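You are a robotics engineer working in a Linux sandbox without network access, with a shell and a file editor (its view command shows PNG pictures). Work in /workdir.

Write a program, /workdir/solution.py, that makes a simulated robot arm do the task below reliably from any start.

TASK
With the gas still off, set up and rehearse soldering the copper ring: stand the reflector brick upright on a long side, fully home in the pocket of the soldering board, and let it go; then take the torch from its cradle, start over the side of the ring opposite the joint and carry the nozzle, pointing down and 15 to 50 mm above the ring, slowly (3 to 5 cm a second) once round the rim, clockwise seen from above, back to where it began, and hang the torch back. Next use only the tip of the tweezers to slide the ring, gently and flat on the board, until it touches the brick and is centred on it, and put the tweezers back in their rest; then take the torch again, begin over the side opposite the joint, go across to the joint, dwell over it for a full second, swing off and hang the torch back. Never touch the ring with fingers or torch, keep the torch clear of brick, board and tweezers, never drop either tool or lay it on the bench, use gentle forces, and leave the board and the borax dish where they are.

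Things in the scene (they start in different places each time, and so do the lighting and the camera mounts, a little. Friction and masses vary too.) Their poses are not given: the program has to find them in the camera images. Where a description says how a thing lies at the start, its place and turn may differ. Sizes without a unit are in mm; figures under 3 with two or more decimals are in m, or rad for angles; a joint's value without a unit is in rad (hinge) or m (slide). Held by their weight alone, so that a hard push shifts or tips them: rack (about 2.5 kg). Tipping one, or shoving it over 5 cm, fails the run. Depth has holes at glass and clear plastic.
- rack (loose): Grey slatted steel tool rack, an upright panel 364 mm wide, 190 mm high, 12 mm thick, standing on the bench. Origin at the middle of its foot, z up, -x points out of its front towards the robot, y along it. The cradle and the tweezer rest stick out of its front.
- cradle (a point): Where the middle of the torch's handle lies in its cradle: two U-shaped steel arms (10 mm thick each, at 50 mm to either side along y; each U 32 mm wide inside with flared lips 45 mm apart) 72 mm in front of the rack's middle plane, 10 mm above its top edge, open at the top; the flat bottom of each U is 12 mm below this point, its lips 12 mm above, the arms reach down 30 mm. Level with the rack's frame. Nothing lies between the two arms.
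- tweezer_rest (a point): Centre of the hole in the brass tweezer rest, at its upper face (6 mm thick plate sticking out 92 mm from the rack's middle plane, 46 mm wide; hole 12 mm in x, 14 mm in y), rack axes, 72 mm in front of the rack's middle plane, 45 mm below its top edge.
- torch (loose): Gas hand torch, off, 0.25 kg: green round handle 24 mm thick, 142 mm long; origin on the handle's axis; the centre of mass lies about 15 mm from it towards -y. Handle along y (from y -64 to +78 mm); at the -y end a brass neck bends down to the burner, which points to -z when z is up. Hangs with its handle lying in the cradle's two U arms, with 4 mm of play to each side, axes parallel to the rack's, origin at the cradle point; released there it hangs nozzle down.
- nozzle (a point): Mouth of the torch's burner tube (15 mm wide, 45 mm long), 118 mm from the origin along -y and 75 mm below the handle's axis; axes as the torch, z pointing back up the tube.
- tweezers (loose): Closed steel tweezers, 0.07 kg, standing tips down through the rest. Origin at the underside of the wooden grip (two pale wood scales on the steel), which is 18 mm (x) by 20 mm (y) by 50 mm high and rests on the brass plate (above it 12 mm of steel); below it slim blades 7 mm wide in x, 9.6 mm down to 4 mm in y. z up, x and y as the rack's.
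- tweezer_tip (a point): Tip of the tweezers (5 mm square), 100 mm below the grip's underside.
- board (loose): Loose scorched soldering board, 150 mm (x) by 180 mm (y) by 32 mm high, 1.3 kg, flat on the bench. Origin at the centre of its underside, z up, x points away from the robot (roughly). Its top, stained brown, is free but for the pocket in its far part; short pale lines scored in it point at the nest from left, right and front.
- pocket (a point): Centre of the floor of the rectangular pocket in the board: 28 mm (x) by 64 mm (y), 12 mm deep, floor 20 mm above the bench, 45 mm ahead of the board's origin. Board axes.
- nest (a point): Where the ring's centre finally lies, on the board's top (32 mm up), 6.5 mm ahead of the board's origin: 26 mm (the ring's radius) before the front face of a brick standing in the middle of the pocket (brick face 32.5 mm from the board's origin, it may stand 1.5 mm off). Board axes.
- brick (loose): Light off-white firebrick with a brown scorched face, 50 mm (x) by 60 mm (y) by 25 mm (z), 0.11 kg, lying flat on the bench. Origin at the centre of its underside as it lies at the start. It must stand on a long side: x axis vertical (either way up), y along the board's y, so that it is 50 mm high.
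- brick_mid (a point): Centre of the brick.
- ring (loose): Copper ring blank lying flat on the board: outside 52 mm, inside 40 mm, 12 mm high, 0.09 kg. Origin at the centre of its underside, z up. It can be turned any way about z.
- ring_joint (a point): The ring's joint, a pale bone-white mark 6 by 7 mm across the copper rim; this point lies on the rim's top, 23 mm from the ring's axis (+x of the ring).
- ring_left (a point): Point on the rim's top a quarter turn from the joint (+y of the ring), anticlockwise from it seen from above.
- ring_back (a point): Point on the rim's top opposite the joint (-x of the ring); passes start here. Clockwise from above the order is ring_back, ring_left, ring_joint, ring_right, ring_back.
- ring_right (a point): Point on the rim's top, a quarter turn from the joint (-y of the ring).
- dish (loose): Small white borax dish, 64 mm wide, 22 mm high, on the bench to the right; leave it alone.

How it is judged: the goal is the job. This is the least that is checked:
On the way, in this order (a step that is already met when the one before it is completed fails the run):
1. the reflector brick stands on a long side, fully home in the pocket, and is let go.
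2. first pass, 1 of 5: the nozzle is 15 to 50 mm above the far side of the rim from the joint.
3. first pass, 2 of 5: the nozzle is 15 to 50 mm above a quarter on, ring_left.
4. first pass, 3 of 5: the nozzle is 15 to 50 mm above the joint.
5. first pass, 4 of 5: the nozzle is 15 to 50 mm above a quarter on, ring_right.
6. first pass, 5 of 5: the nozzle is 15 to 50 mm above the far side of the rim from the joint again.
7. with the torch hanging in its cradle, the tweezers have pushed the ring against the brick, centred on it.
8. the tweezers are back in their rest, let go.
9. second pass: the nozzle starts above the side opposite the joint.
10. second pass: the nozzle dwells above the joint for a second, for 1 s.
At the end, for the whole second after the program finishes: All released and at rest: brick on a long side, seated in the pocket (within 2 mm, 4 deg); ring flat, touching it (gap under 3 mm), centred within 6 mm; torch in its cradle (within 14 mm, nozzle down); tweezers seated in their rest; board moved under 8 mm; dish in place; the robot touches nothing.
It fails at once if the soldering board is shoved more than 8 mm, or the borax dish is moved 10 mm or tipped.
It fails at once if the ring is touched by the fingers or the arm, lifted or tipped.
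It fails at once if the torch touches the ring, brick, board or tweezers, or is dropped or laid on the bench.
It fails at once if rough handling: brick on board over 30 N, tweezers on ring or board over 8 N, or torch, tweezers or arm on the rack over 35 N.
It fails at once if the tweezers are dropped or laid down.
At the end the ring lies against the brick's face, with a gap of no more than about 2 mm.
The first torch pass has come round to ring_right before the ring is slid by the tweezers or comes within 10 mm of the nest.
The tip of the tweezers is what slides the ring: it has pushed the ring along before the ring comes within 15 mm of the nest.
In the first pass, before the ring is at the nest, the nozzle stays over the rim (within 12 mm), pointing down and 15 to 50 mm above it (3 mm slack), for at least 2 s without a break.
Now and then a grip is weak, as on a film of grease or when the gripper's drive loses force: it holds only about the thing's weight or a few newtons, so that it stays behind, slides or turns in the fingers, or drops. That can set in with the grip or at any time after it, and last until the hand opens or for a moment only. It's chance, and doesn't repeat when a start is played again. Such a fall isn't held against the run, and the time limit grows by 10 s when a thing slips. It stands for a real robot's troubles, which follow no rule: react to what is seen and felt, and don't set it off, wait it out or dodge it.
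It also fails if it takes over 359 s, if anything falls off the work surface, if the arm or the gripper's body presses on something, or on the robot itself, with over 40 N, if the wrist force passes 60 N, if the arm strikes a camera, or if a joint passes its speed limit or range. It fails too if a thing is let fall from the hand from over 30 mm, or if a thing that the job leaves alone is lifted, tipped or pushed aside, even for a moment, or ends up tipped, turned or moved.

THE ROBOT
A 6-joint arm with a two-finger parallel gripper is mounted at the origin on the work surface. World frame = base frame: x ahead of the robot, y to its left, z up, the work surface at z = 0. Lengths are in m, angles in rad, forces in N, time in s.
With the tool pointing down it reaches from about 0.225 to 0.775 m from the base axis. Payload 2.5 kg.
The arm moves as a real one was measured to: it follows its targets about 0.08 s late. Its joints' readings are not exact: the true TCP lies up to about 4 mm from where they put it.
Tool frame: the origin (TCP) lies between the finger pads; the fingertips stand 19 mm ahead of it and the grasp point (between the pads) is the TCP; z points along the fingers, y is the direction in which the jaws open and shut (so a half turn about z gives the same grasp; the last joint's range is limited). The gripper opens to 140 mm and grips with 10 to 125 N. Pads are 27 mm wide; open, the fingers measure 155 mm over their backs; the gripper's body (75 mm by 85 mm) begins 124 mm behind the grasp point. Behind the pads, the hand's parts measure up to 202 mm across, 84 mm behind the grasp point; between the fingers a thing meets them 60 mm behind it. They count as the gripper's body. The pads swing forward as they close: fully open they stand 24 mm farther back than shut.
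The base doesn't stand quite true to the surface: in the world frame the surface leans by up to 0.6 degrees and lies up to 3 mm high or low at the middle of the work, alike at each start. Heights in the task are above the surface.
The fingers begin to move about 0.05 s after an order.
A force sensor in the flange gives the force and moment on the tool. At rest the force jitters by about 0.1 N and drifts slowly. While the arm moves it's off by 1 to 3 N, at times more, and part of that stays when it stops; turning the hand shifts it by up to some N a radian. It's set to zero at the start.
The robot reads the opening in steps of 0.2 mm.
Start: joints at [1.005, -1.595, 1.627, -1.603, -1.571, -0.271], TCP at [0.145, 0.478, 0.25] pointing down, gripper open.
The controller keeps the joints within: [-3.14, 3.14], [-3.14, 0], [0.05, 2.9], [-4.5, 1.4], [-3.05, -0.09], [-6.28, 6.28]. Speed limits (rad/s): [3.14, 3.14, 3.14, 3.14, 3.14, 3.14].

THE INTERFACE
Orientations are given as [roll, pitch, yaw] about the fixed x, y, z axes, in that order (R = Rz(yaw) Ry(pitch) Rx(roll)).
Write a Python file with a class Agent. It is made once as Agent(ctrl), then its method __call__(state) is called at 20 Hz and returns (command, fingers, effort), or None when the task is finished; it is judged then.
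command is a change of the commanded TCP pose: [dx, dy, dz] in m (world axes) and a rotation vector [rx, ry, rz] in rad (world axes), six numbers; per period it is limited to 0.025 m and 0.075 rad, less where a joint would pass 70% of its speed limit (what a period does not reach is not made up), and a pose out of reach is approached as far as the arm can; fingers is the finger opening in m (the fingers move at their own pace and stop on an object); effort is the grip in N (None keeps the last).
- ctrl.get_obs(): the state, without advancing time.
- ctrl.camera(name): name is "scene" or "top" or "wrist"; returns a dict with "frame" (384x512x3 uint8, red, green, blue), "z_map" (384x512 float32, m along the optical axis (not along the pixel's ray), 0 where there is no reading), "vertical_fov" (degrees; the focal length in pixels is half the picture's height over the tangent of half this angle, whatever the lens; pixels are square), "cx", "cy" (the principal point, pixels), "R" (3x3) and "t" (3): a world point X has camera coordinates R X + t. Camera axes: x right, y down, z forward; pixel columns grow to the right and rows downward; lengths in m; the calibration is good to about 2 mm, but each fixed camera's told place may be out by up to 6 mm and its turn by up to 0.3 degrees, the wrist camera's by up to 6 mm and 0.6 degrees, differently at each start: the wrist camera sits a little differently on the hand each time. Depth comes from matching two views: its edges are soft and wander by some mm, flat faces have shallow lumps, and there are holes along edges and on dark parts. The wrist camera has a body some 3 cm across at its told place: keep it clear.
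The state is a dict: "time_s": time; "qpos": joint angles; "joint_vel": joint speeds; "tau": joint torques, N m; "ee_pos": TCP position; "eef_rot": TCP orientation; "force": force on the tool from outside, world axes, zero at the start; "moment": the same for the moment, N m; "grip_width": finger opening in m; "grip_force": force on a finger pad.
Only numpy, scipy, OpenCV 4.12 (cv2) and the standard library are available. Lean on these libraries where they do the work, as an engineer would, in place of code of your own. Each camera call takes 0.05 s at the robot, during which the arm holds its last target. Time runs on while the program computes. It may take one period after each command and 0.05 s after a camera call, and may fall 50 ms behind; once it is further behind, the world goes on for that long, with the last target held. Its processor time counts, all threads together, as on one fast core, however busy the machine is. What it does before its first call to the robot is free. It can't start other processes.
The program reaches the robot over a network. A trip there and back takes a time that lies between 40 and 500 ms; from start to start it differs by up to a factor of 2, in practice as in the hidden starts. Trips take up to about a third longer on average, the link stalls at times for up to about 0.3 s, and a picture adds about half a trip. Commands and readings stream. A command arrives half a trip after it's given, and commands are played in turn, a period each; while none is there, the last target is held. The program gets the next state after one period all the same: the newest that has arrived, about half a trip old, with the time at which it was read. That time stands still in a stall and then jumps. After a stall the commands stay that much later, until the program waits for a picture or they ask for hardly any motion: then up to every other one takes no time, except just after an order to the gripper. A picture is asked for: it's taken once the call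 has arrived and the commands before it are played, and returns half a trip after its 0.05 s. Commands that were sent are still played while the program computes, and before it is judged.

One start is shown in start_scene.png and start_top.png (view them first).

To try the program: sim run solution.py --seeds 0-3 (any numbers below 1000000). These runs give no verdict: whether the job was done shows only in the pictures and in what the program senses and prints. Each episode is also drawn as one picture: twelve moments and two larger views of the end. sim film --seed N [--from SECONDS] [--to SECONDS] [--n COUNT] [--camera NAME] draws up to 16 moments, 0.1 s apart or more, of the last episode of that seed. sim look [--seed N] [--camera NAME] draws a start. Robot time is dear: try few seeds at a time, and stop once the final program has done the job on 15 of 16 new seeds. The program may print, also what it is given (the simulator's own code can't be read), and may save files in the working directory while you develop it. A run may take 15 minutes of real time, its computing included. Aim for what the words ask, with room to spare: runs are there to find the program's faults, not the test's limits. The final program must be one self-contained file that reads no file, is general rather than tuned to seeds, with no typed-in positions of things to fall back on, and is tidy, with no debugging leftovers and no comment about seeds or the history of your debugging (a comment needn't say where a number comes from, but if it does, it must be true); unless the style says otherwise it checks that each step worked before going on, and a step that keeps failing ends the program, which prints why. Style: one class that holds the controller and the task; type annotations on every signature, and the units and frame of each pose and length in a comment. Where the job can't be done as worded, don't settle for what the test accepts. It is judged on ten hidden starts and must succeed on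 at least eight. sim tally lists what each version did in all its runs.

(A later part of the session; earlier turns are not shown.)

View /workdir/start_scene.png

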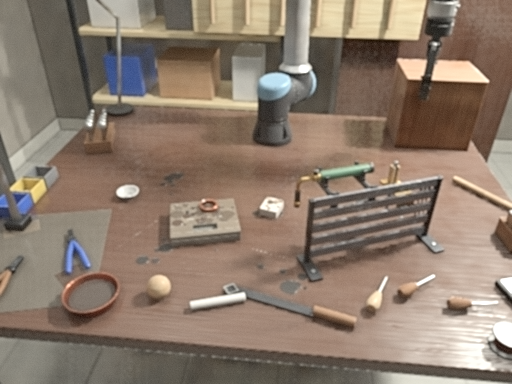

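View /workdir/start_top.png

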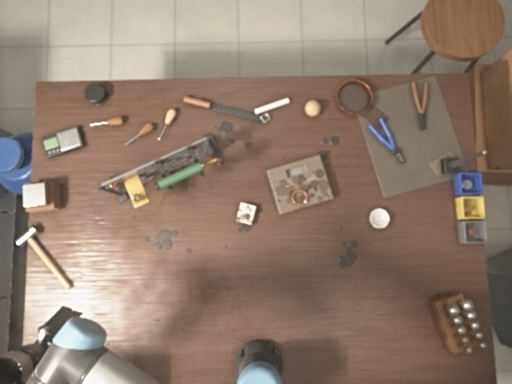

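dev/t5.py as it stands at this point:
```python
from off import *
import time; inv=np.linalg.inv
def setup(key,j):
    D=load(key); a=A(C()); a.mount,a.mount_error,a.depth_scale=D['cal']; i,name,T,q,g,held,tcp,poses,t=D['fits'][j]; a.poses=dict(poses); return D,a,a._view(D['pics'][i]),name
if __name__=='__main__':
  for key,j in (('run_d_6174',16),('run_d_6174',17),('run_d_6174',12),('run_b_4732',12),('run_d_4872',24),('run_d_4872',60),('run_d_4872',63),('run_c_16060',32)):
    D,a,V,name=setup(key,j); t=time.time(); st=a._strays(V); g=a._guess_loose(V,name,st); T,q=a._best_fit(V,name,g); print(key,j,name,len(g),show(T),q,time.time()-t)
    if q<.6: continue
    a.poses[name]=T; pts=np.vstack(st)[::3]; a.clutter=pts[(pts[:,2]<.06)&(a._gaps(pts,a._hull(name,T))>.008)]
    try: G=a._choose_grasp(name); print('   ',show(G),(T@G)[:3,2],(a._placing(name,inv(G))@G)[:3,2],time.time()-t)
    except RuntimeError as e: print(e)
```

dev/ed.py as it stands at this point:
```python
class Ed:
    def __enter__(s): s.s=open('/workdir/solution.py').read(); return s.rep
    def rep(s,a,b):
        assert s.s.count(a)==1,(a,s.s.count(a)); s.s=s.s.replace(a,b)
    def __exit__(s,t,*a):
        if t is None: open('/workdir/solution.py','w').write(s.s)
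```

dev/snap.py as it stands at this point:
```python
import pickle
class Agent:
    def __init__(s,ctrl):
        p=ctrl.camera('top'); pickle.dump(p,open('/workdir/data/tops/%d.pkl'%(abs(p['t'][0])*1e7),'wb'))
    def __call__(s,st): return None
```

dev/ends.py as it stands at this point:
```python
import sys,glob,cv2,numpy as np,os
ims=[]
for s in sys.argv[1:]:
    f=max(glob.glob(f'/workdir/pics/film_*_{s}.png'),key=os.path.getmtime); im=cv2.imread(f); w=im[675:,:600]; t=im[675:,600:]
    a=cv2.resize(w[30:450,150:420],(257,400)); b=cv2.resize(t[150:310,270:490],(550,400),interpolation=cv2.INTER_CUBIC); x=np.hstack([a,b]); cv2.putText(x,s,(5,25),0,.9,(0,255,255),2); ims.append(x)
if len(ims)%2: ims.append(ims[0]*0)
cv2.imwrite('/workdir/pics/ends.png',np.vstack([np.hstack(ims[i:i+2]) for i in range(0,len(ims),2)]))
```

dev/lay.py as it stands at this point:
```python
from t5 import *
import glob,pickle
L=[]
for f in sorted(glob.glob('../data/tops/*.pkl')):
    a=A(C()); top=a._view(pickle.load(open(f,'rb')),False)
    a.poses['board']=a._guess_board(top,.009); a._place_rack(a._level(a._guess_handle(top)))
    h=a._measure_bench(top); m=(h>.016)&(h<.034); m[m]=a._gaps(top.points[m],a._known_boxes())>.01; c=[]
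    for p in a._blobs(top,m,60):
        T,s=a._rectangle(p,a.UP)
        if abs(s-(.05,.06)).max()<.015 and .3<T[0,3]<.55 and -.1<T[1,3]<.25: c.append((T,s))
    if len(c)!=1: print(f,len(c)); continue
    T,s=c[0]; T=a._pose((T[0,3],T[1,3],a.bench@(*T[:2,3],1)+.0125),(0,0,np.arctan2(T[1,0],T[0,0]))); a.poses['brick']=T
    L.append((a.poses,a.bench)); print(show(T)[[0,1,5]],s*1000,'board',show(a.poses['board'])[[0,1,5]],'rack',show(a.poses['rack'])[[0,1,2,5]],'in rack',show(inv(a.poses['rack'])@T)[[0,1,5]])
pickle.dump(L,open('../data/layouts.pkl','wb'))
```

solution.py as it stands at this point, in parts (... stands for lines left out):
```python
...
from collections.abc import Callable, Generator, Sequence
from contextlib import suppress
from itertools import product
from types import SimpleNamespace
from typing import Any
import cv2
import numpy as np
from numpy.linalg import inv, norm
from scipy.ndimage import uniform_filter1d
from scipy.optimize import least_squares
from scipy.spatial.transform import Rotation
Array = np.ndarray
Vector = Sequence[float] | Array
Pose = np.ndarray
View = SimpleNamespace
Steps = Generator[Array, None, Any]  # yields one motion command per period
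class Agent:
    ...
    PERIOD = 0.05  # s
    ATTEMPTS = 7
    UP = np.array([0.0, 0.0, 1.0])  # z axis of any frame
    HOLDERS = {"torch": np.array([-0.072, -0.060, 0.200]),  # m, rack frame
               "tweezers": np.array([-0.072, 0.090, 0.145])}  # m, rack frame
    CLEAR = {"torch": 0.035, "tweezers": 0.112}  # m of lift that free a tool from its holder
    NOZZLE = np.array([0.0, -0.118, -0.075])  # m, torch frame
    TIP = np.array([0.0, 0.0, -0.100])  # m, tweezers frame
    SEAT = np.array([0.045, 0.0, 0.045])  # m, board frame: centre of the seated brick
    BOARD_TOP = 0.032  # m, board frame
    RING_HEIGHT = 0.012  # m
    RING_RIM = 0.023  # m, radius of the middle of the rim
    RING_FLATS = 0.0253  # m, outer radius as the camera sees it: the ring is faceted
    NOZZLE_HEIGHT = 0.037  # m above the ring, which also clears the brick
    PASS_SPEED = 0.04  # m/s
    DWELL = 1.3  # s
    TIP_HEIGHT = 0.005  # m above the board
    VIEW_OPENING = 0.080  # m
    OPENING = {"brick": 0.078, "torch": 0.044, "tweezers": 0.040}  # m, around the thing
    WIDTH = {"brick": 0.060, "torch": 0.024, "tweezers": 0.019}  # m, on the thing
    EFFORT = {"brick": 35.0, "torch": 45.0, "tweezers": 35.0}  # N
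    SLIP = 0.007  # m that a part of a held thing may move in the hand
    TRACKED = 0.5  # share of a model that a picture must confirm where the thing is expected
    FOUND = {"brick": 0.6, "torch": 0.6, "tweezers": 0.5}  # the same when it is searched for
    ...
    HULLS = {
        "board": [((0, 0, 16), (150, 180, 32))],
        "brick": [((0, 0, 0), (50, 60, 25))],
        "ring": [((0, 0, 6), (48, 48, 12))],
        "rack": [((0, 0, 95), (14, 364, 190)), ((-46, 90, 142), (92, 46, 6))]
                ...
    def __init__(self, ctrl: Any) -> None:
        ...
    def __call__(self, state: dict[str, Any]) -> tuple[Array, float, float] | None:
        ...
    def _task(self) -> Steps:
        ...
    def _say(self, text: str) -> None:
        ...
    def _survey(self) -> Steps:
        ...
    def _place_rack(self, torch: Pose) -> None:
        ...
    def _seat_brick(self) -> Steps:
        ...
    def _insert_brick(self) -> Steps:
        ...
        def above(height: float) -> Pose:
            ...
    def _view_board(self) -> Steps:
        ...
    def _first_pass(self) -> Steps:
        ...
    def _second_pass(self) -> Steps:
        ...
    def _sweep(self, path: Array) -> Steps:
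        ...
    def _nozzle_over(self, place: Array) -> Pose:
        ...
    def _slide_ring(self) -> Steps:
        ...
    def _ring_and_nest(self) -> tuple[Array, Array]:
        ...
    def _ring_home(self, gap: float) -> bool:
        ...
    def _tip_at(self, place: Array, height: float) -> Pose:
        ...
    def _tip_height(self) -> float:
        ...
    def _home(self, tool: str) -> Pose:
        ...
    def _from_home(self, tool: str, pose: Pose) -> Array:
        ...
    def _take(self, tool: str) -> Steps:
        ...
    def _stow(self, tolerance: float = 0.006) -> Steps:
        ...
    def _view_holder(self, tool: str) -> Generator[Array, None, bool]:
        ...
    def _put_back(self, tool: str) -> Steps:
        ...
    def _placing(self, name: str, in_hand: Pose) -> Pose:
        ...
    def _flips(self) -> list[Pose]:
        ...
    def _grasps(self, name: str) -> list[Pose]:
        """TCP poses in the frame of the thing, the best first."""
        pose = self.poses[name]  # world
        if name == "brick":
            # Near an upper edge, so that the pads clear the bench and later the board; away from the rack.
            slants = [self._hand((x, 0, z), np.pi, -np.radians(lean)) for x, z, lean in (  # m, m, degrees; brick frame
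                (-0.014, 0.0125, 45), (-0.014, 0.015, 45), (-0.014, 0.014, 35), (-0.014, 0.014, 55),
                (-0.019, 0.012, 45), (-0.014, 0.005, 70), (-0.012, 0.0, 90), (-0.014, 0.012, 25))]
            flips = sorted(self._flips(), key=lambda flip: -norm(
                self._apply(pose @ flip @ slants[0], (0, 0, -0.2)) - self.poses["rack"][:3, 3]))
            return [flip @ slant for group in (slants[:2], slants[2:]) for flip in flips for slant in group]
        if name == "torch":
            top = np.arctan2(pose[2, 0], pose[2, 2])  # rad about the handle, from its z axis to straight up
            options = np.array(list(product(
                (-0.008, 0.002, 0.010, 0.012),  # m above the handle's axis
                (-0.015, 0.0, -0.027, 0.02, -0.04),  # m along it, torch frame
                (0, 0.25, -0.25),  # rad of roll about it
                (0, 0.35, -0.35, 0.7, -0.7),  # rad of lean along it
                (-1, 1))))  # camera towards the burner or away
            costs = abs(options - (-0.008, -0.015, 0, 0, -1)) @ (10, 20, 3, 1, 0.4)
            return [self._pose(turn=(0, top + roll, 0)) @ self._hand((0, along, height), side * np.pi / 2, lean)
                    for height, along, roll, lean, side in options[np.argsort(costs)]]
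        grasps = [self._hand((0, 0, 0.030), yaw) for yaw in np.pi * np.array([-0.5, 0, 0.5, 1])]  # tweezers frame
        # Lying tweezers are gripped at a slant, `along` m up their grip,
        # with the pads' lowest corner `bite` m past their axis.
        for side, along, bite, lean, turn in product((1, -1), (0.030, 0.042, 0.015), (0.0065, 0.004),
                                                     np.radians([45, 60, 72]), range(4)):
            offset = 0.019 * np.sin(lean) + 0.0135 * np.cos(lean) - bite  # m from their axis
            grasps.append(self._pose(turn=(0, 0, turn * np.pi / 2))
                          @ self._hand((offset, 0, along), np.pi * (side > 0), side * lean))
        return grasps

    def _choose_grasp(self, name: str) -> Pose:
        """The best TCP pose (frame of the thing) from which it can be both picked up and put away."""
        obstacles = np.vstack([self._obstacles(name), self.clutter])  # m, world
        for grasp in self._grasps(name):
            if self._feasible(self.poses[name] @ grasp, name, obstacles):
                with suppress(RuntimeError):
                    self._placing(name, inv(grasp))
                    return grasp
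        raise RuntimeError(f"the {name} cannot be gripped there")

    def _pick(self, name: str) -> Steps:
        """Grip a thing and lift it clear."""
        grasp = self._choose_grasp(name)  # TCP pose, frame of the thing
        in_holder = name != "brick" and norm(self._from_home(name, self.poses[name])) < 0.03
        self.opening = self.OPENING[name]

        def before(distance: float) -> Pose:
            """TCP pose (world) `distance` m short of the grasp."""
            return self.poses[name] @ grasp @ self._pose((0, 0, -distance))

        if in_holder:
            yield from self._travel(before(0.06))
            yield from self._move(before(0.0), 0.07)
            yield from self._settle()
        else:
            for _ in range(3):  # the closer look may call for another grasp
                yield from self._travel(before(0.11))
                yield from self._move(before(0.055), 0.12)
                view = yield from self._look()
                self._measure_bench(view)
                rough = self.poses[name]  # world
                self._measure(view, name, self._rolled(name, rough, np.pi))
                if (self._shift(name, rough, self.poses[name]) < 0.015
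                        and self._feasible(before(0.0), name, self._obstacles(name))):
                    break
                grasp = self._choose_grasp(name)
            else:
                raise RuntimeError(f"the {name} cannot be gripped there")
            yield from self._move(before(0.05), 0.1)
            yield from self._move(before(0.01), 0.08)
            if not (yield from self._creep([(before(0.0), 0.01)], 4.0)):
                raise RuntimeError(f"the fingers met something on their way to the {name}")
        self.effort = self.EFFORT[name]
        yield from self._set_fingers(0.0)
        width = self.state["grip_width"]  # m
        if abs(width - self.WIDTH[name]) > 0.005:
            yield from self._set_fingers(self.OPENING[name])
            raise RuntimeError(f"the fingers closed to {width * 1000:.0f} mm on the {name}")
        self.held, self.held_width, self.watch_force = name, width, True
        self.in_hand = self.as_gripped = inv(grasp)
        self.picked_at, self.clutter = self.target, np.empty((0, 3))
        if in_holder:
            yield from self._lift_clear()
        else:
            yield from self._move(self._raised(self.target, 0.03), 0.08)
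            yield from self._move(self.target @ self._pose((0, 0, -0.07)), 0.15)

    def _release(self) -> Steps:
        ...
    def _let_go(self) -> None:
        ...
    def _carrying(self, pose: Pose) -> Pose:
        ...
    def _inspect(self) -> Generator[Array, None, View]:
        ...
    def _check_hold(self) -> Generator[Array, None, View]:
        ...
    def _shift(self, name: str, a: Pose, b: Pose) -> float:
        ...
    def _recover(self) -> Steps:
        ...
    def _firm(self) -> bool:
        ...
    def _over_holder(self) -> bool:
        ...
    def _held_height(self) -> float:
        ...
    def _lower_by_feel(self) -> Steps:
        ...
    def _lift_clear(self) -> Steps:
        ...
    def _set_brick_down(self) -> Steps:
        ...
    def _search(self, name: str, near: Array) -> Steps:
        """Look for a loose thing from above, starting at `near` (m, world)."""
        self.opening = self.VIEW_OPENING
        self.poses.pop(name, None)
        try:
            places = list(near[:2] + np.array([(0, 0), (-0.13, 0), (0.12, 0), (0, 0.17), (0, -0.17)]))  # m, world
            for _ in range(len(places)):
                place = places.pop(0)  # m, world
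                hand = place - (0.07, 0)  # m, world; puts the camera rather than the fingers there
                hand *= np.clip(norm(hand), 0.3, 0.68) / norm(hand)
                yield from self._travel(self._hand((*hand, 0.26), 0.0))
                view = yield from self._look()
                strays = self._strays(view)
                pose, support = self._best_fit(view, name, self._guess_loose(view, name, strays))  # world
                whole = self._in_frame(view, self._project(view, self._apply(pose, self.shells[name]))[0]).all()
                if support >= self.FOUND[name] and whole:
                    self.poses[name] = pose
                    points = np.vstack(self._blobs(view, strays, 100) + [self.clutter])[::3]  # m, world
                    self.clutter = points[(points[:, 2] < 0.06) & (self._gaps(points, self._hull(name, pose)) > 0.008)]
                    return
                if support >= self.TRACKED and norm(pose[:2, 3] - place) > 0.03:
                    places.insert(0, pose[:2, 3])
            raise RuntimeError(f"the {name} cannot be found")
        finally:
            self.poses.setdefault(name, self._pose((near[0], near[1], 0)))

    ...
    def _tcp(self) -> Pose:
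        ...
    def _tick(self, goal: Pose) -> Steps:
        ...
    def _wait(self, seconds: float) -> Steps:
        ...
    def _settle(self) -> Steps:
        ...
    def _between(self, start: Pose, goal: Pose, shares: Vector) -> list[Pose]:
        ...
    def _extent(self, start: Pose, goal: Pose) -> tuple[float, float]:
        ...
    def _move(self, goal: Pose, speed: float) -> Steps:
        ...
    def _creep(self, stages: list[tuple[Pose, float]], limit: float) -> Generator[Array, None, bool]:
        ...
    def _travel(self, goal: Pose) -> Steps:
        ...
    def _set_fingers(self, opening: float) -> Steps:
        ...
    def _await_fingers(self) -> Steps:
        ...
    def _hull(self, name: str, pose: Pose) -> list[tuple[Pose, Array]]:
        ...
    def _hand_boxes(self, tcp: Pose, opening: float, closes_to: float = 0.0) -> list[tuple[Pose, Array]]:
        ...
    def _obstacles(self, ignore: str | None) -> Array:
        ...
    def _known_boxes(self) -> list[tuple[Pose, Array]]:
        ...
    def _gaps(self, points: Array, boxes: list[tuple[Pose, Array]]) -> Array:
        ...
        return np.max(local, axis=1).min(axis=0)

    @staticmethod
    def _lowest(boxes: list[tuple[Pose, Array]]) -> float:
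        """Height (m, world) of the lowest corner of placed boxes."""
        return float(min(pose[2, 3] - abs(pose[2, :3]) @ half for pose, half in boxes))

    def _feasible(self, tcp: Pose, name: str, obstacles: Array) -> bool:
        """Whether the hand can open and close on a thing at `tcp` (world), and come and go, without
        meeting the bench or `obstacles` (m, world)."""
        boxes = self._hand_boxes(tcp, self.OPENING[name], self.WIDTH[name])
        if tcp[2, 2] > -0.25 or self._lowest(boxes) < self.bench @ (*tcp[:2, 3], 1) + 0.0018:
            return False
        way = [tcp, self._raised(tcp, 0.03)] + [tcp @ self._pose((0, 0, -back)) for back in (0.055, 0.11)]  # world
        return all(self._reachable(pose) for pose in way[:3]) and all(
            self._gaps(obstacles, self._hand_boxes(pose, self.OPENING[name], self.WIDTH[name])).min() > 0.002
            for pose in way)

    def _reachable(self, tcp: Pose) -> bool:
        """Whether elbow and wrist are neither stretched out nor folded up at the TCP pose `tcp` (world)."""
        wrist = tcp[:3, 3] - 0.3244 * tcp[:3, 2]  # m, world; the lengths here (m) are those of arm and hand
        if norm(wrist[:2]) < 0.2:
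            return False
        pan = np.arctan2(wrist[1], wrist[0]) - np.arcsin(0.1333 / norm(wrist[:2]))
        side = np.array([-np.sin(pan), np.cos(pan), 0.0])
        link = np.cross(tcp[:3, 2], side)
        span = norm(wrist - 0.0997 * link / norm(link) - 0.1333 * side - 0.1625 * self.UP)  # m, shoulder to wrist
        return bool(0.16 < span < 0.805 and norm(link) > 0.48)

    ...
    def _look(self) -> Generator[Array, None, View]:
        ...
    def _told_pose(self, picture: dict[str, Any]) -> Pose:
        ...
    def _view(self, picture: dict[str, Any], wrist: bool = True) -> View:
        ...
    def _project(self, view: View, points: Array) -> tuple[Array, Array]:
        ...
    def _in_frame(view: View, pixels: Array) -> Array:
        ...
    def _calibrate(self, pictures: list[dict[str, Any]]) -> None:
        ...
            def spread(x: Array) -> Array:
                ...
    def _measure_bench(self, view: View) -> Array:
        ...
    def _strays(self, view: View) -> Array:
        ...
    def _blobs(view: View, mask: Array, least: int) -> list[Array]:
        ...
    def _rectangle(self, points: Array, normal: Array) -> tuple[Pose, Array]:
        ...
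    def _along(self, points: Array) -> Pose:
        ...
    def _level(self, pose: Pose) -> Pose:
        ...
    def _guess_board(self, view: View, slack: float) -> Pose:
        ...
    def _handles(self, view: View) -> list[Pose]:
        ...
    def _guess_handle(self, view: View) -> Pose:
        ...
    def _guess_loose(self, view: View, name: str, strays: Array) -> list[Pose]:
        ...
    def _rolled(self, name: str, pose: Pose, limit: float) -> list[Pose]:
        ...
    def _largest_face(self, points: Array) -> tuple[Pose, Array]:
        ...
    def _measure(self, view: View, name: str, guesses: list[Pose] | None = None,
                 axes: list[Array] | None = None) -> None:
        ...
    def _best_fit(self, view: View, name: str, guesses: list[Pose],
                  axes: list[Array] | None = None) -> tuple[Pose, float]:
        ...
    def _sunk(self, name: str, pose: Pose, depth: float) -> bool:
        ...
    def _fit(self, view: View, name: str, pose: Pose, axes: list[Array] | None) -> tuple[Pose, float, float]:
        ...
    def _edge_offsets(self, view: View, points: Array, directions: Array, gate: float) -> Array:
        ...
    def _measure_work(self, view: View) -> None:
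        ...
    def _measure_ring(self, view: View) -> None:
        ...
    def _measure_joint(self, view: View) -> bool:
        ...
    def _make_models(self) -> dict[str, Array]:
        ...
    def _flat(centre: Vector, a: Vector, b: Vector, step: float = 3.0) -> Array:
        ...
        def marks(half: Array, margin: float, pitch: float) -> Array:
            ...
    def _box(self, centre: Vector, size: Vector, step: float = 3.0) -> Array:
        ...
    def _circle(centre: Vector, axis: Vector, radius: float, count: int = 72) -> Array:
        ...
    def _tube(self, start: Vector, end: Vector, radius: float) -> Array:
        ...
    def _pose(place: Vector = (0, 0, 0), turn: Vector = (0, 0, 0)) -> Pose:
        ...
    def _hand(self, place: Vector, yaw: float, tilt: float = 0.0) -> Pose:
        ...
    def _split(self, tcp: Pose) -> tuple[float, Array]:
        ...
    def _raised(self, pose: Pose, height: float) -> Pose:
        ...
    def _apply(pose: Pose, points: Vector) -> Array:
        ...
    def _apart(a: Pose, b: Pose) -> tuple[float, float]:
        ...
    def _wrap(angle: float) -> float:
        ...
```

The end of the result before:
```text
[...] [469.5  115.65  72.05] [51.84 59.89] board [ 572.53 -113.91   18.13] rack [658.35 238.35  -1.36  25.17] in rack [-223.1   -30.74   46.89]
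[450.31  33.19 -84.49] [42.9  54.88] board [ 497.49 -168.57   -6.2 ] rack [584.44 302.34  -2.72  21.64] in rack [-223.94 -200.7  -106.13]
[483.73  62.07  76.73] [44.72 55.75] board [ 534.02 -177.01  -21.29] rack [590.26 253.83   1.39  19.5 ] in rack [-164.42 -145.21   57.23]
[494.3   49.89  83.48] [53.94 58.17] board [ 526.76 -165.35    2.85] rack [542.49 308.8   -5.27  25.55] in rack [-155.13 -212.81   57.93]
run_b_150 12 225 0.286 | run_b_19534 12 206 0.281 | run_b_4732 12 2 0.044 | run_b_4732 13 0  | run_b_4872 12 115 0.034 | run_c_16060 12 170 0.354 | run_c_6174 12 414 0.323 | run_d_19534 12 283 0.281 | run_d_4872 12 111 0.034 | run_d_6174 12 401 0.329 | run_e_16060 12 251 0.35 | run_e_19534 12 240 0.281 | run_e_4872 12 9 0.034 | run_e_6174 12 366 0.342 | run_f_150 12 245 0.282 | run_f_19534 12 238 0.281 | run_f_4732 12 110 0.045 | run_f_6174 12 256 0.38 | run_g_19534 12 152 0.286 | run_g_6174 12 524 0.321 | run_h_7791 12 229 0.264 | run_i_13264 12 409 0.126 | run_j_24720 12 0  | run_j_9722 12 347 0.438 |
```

```bash
cd /workdir/dev; cat > t17.py <<'E'
from t5 import *
import pickle
a=A(C()); a.bench=np.zeros(3); rng=np.random.default_rng(1); U=rng.uniform
def layouts(n):
    while n:
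        P=dict(board=a._pose((U(.455,.585),U(-.24,-.095),0),(0,0,U(-.42,.42))),rack=a._pose((U(.54,.66),U(.22,.355),0),(0,0,U(.24,.46))),brick=a._pose((U(.40,.51),U(.015,.16),.0125),(0,0,np.pi/2+U(-.63,.63))))
        if (inv(P['rack'])@P['brick'])[0,3]>-.14 or np.linalg.norm((P['brick']-P['board'])[:2,3])<.16: continue
        a.poses=P; a.poses.update({t:a._home(t) for t in a.HOLDERS}); n-=1; yield P
def clear(tcp,lift):
    B=lambda p:a._hand_boxes(p,.078,.06); O=a._obstacles('brick')
    way=[tcp,a._raised(tcp,lift)]+[a._raised(tcp,l)@a._pose((0,0,-b)) for b in (.055,.11) for l in (0,lift)]
    if a._lowest(B(tcp))<.0018 or not all(a._reachable(p) for p in way[:3]): return -1
    return min(a._gaps(O,B(p)).min() for p in way)
if __name__=='__main__':
  R=[]
  for P in layouts(400):
    r=[]
    for lift,leans in ((.03,(45,)),(.03,(45,35,55)),(.008,(45,)),(.008,(45,35,55)),(.008,(45,35,55,62,67))):
        r.append(max(clear(P['brick']@f@a._hand((-.014,0,.0135),np.pi,-np.radians(l)),lift) for f in a._flips() for l in leans if (P['brick']@f)[2,2]>0))
    r.append(max(clear(P['brick']@a._hand((0,0,.012),y,t),.008) for y in np.arange(4)*np.pi/2 for t in (0,.3,-.3,.6,-.6)))
    R.append(r)
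  R=np.array(R)*1000
  for th in (2,8,15): print(th,(R<th).mean(0)*100)
  print(R[R[:,4]<8])
E
python t17.py
```

```text
2 [1.5  1.25 1.25 0.5  0.25 0.  ]
8 [3.25 2.25 2.5  1.25 0.5  0.  ]
15 [12.    4.75  9.5   3.    2.5   0.  ]
[[-2.01 -1.87 -2.01  0.31  0.31 63.91]
 [ 5.42  5.42  5.42  5.59  5.59 49.94]]
```

```bash
cd /workdir/dev; python - <<'E'
from ed import Ed
with Ed() as rep:
    rep('''                (-0.019, 0.012, 45), (-0.014, 0.005, 70), (-0.012, 0.0, 90), (-0.014, 0.012, 25))]''',
        '''                (-0.014, 0.0135, 62), (-0.016, 0.0135, 67), (-0.019, 0.012, 45), (-0.014, 0.005, 70),
                (-0.012, 0.0, 90), (-0.014, 0.012, 25))]''')
    rep('''        for grasp in self._grasps(name):
            if self._feasible(self.poses[name] @ grasp, name, obstacles):
''','''        for room, grasp in product((0.008, 0.002) if name == "brick" else (0.002,), self._grasps(name)):  # m
            if self._feasible(self.poses[name] @ grasp, name, obstacles, room):
''')
    rep('''            yield from self._move(self._raised(self.target, 0.03), 0.08)
            yield from self._move(self.target @''','''            headroom = self._feasible(self._raised(self.target, 0.022), name, self._obstacles(name), 0.008)
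            yield from self._move(self._raised(self.target, 0.03 if headroom else 0.008), 0.08)
            yield from self._move(self.target @''')
    s=open('/workdir/solution.py').read()
    a=s.index('    def _feasible'); b=s.index('    def _reachable')
    rep(s[a:b],'''    def _feasible(self, tcp: Pose, name: str, obstacles: Array, room: float = 0.002) -> bool:
        """Whether the hand can open and close on a thing at `tcp` (world), and come and go, without
        meeting the bench or coming within `room` m of `obstacles` (m, world)."""
        span = self.OPENING[name], self.WIDTH[name]  # m
        if tcp[2, 2] > -0.25 or self._lowest(self._hand_boxes(tcp, *span)) < self.bench @ (*tcp[:2, 3], 1) + 0.0018:
            return False
        way = [self._raised(tcp, lift) @ self._pose((0, 0, -back))  # TCP poses, world
               for back, lift in product((0, 0.055, 0.11), (0, 0.008))]  # m
        return (all(self._reachable(pose) for pose in way[:4])
                and all(self._gaps(obstacles, self._hand_boxes(pose, *span)).min() > room for pose in way))

''')
    rep('''                whole = self._in_frame(view, self._project(view, self._apply(pose, self.shells[name]))[0]).all()
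                if support >= self.FOUND[name] and whole:
                    self.poses[name] = pose
                    points = np.vstack(self._blobs(view, strays, 100) + [self.clutter])[::3]  # m, world
                    self.clutter = points[(points[:, 2] < 0.06) & (self._gaps(points, self._hull(name, pose)) > 0.008)]
                    return
''','''                pixels = self._project(view, self._apply(pose, self.shells[name]))[0]
                if support >= self.FOUND[name] and self._in_frame(view, pixels).all():
                    self.poses[name] = pose
                    own = cv2.fillConvexPoly(np.zeros(strays.shape, np.uint8), cv2.convexHull(np.int32(pixels)), 1)
                    others = strays & (cv2.dilate(own, np.ones((11, 11))) == 0) & (view.points[..., 2] < 0.06)
                    self.clutter = np.vstack(self._blobs(view, others, 100) + [np.empty((0, 3))])[::3]
                    return
''')
E
cat > t18.py <<'E'
from t17 import *
import collections
def run(gen):
    for _ in gen: pass
gaps=[]
def fake_move(goal,speed):
    O=a._obstacles(a.held)
    for p in a._between(a.target,goal,np.linspace(0,1,25)):
        B=a._hand_boxes(p,max(a.opening,.06))+(a._hull('brick',p@a.in_hand) if a.held else []); gaps.append(a._gaps(O,B).min())
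    a.yaw+=a._wrap(a._split(goal)[0]-a.yaw) ; a.target=goal; a.state=dict(a.state,ee_pos=goal[:3,3],eef_rot=Rot.from_matrix(goal[:3,:3]).as_euler('xyz')); return; yield
def nosettle(): return; yield
a._move=fake_move; a._settle=nosettle
R=[]; cnt=collections.Counter()
real=pickle.load(open('../data/layouts.pkl','rb'))
def allL():
    for P,b in real:
        a.poses=dict(P); dz=P['rack'][2,3]; a.bench=b; yield a.poses
    a.bench=np.zeros(3); yield from layouts(300)
for n,P in enumerate(allL()):
    a.held=None; a.opening=.08; T=P['brick']; a.target=a._hand((T[0,3]-.07,T[1,3],.26),0); a.yaw=0
    try: g=a._choose_grasp('brick')
    except RuntimeError: cnt['none']+=1; continue
    cnt[round(np.degrees(np.arccos(-(T@g)[2,2])))]+=1; r=[]
    gaps.clear(); run(a._travel(T@g@a._pose((0,0,-.11)))); r.append(min(gaps))
    a.target=T@g; a.held='brick'; a.in_hand=inv(g); a.opening=0; gaps.clear()
    hr=a._feasible(a._raised(a.target,.022),'brick',a._obstacles('brick'),.008); run(a._move(a._raised(a.target,.03 if hr else .008),1)); run(a._move(a.target@a._pose((0,0,-.07)),1)); r.append(min(gaps))
    gaps.clear(); run(a._travel(a._raised(a._placing('brick',a.in_hand),.04)@g)); r.append(min(gaps)); R.append(r)
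    if min(r)<.004: print(n,np.array(r)*1000,show(inv(P['rack'])@T)[[0,1,5]],(T@g)[:3,2])
print(cnt); print(np.percentile(np.array(R)*1000,[0,1,3,10,50],axis=0))
E
python t18.py
```

```text
34 [13.29 12.85  2.79] [-156.83  -79.59   98.52] [-0.44  0.76 -0.47]
189 [5.64 9.94 1.91] [-144.54  -45.78   94.08] [-0.39  0.83 -0.39]
Counter({45: 326, 62: 3, 55: 1, 67: 1, 'none': 1})
[[ 5.64  4.86  1.91]
 [13.42  9.12  8.28]
 [20.42 10.26 17.55]
 [32.18 15.52 28.  ]
 [52.55 36.5  28.  ]]
```

```bash
cd /workdir; sim run dev/snap.py --seeds 232-279 | tail -1; cd dev; python - <<'E'
from t5 import *
import glob,pickle
R=[]
for f in sorted(glob.glob('../data/tops/*.pkl')):
    a=A(C()); top=a._view(pickle.load(open(f,'rb')),False)
    try:
        pts=[p for p in a._blobs(top,abs(a._measure_bench(top)-.032)<.009,1000)]; sides=a._rectangle(pts[0],a.UP)[1]
        B=a._guess_board(top,.009); H=a._handles(top); h=a._guess_handle(top)
        r,g,b=np.moveaxis(top.colour,2,0); n=len(a._blobs(top,(g>1.03*r+2)&(g>b)&(top.points[...,2]>.15)&(top.points[...,2]<.26)&np.isfinite(a._measure_bench(top)),20)[0])
        R.append((len(H),n,*show(a._level(h))[[0,1,2,5]],*show(B)[[0,1,5]],*sides*1000))
    except Exception as e: print(f,repr(e))
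print(len(R)); print(np.percentile(R,[0,5,50,95,100],axis=0))
E
python lay.py | grep -c . ; python t18.py | tail -8; cd ..; awk 'length>120{print NR": "length}' solution.py; md5sum solution.py
```

```bash
cd /workdir; sim run solution.py --seeds 113,115-117; python dev/ends.py 113 115 116 117; sim film --seed 113 --from 19 --to 42 --n 16 --camera scene
```

View /workdir/pics/ends.png

```text
48 run
80
[[   1.    209.    493.64  138.09  190.69   13.23  456.64 -246.86  -23.07  146.69  177.18]
 [   1.    284.85  505.6   155.05  193.41   14.51  465.84 -230.76  -19.44  147.68  177.52]
 [   1.    326.    561.46  202.52  198.89   20.52  526.68 -174.99    0.13  151.33  181.69]
 [   1.    360.05  606.97  267.96  205.42   25.17  584.02 -108.83   18.22  155.61  186.01]
 [   1.    389.    627.85  285.83  207.18   25.55  603.02  -97.63   23.15  158.7   189.29]]
80
82 [13.29 12.85  2.79] [-156.83  -79.59   98.52] [-0.44  0.76 -0.47]
237 [5.64 9.94 1.91] [-144.54  -45.78   94.08] [-0.39  0.83 -0.39]
Counter({45: 372, 62: 4, 35: 1, 55: 1, 67: 1, 'none': 1})
[[ 5.64  4.86  1.91]
 [12.6   9.02  7.62]
 [20.58 10.37 17.75]
 [32.52 16.5  28.  ]
 [52.12 36.72 28.  ]]
74e49237340e3d49b11e50d506b8b7b2  solution.py
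```

```text
seed 113: ran (159.95 s, 2.04 s of it while the program computed)
  peaks (forces smoothed over 0.04 s; joint_speed as a share of its limit): {'wrist_N': 11.25, 'joint_speed': 0.57}
  printed:
    [ 15.1 s] survey the bench: done
    [ 42.6 s] seat the brick: done
    [ 62.4 s] first pass: done
    [ 75.0 s] hang the torch: done
    [103.1 s] slide the ring: done
    [122.2 s] put the tweezers back: done
    [146.0 s] second pass: done
    [158.4 s] hang the torch again: done
    [158.4 s] finished
seed 115: ran (178.52 s, 1.68 s of it while the program computed)
  peaks (forces smoothed over 0.04 s; joint_speed as a share of its limit): {'wrist_N': 10.05, 'joint_speed': 0.48}
  printed:
    [ 17.7 s] survey the bench: done
    [ 48.3 s] seat the brick: done
    [ 70.6 s] first pass: done
    [ 84.4 s] hang the torch: done
    [115.5 s] slide the ring: done
    [136.1 s] put the tweezers back: done
    [163.2 s] second pass: done
    [176.8 s] hang the torch again: done
    [176.8 s] finished
seed 116: ran (151.46 s, 2.34 s of it while the program computed)
  peaks (forces smoothed over 0.04 s; joint_speed as a share of its limit): {'wrist_N': 10.37, 'joint_speed': 0.48}
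  printed:
    [ 14.3 s] survey the bench: done
    [ 40.5 s] seat the brick: done
    [ 59.0 s] first pass: done
    [ 70.4 s] hang the torch: done
    [ 97.1 s] slide the ring: done
    [115.5 s] put the tweezers back: done
    [138.6 s] second pass: done
    [149.9 s] hang the torch again: done
    [149.9 s] finished
seed 117: ran (167.87 s, 1.81 s of it while the program computed)
  peaks (forces smoothed over 0.04 s; joint_speed as a share of its limit): {'wrist_N': 9.57, 'joint_speed': 0.52}
  printed:
    [ 14.8 s] survey the bench: done
    [ 41.4 s] seat the brick: done
    [ 60.8 s] first pass: done
    [ 72.8 s] hang the torch: done
    [ 78.5 s] slide the ring: the grip on the tweezers went weak
    [111.4 s] slide the ring: done
    [130.0 s] put the tweezers back: done
    [153.4 s] second pass: done
    [166.0 s] hang the torch again: done
    [166.0 s] finished
seed 113 drawn, picture: /workdir/pics/film_138_113.png
seed 115 drawn, picture: /workdir/pics/film_138_115.png
seed 116 drawn, picture: /workdir/pics/film_138_116.png
seed 117 drawn, picture: /workdir/pics/film_138_117.png
4 run
picture: /workdir/pics/part_4_113.png
```

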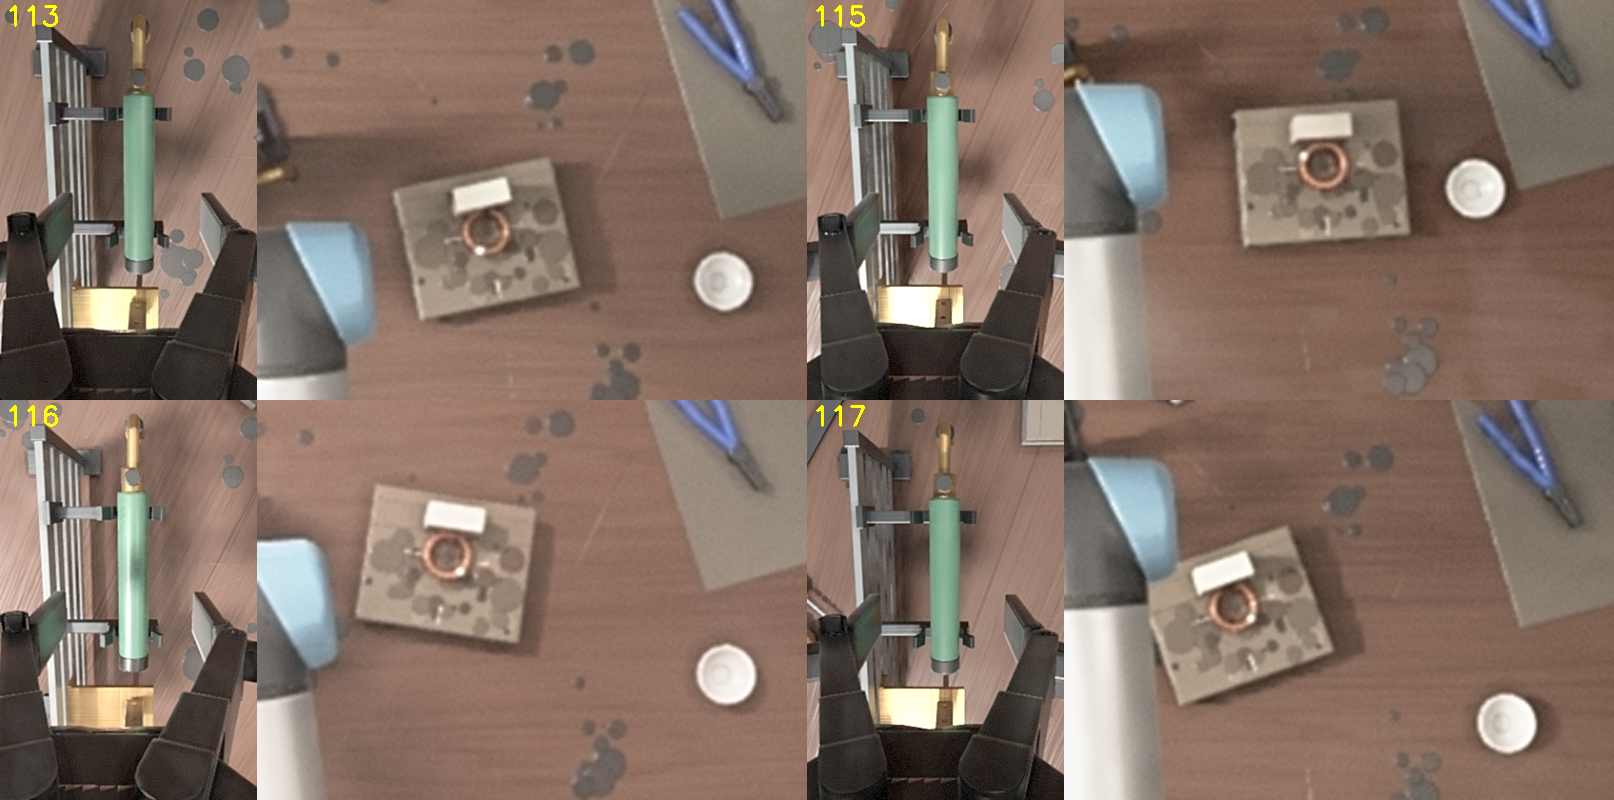

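View /workdir/pics/part_4_113.png

```bash
cd /workdir; sim run solution.py --seeds 118-121; python dev/ends.py 118 119 120 121
```

View /workdir/pics/ends.png

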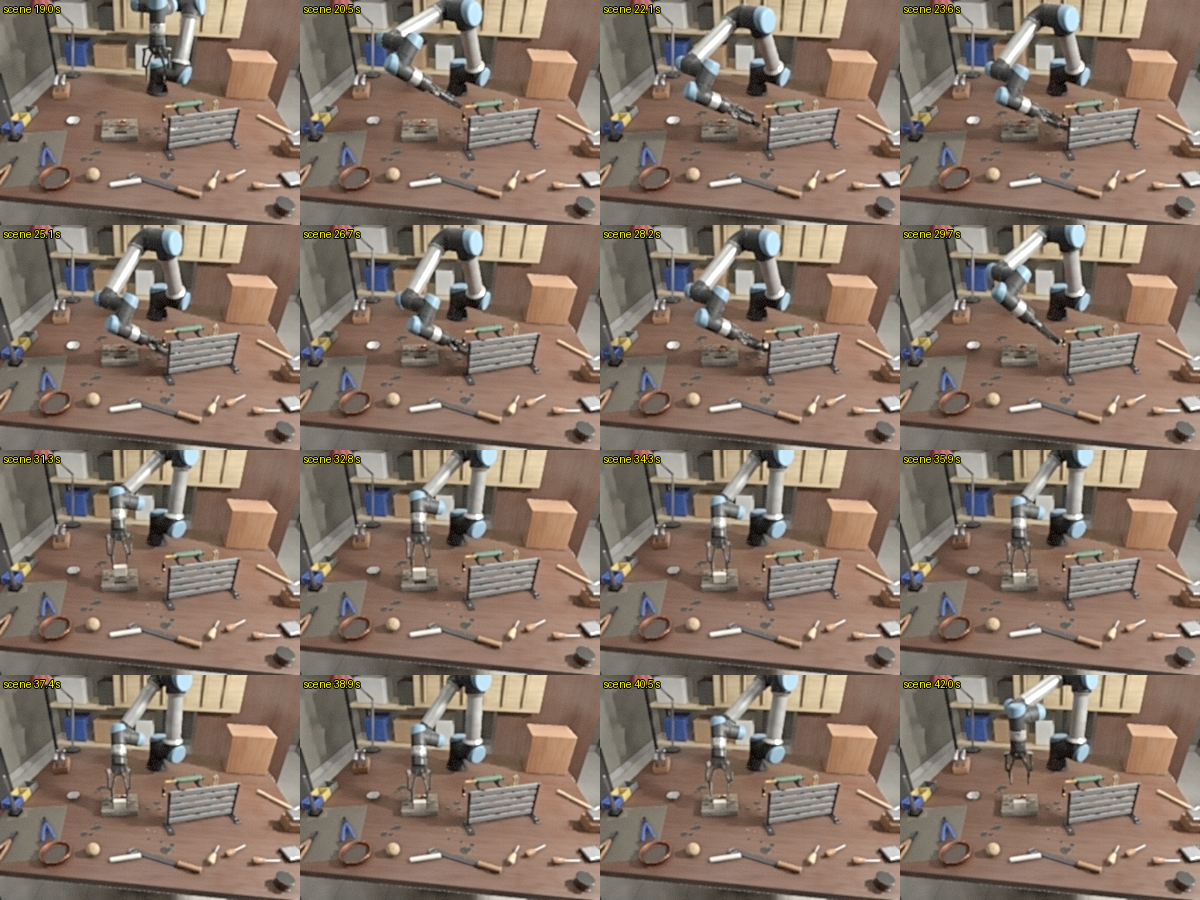

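```text
seed 118: ran (173.87 s, 2.22 s of it while the program computed)
  peaks (forces smoothed over 0.04 s; joint_speed as a share of its limit): {'wrist_N': 9.02, 'joint_speed': 0.56}
  printed:
    [ 17.0 s] survey the bench: done
    [ 47.4 s] seat the brick: done
    [ 69.1 s] first pass: done
    [ 82.7 s] hang the torch: done
    [113.3 s] slide the ring: done
    [133.1 s] put the tweezers back: done
    [159.2 s] second pass: done
    [172.2 s] hang the torch again: done
    [172.2 s] finished
seed 119: ran (158.47 s, 1.4 s of it while the program computed)
  peaks (forces smoothed over 0.04 s; joint_speed as a share of its limit): {'wrist_N': 8.63, 'joint_speed': 0.51}
  printed:
    [ 14.8 s] survey the bench: done
    [ 42.9 s] seat the brick: done
    [ 62.3 s] first pass: done
    [ 74.4 s] hang the torch: done
    [103.3 s] slide the ring: done
    [122.1 s] put the tweezers back: done
    [145.2 s] second pass: done
    [156.9 s] hang the torch again: done
    [156.9 s] finished
seed 120: ran (164.2 s, 1.47 s of it while the program computed)
  peaks (forces smoothed over 0.04 s; joint_speed as a share of its limit): {'wrist_N': 13.0, 'joint_speed': 0.5}
  printed:
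    [ 15.4 s] survey the bench: done
    [ 43.6 s] seat the brick: done
    [ 64.2 s] first pass: done
    [ 77.0 s] hang the torch: done
    [106.5 s] slide the ring: done
    [126.1 s] put the tweezers back: done
    [150.4 s] second pass: done
    [162.6 s] hang the torch again: done
    [162.6 s] finished
seed 121: ran (94.22 s, 0.92 s of it while the program computed)
  peaks (forces smoothed over 0.04 s; joint_speed as a share of its limit): {'wrist_N': 13.84, 'joint_speed': 0.37}
  printed:
    [ 17.6 s] survey the bench: done
    [ 41.6 s] seat the brick: the brick stopped 12 mm short of the pocket's floor
    [ 50.2 s] seat the brick: the brick stopped 12 mm short of the pocket's floor
    [ 58.6 s] seat the brick: the brick stopped 12 mm short of the pocket's floor
    [ 67.1 s] seat the brick: the brick stopped 12 mm short of the pocket's floor
    [ 75.6 s] seat the brick: the brick stopped 12 mm short of the pocket's floor
    [ 84.1 s] seat the brick: the brick stopped 12 mm short of the pocket's floor
    [ 92.5 s] seat the brick: the brick stopped 12 mm short of the pocket's floor
    [ 92.5 s] giving up: 'seat the brick' failed 7 times
seed 118 drawn, picture: /workdir/pics/film_142_118.png
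seed 119 drawn, picture: /workdir/pics/film_142_119.png
seed 120 drawn, picture: /workdir/pics/film_142_120.png
seed 121 drawn, picture: /workdir/pics/film_142_121.png
4 run
```

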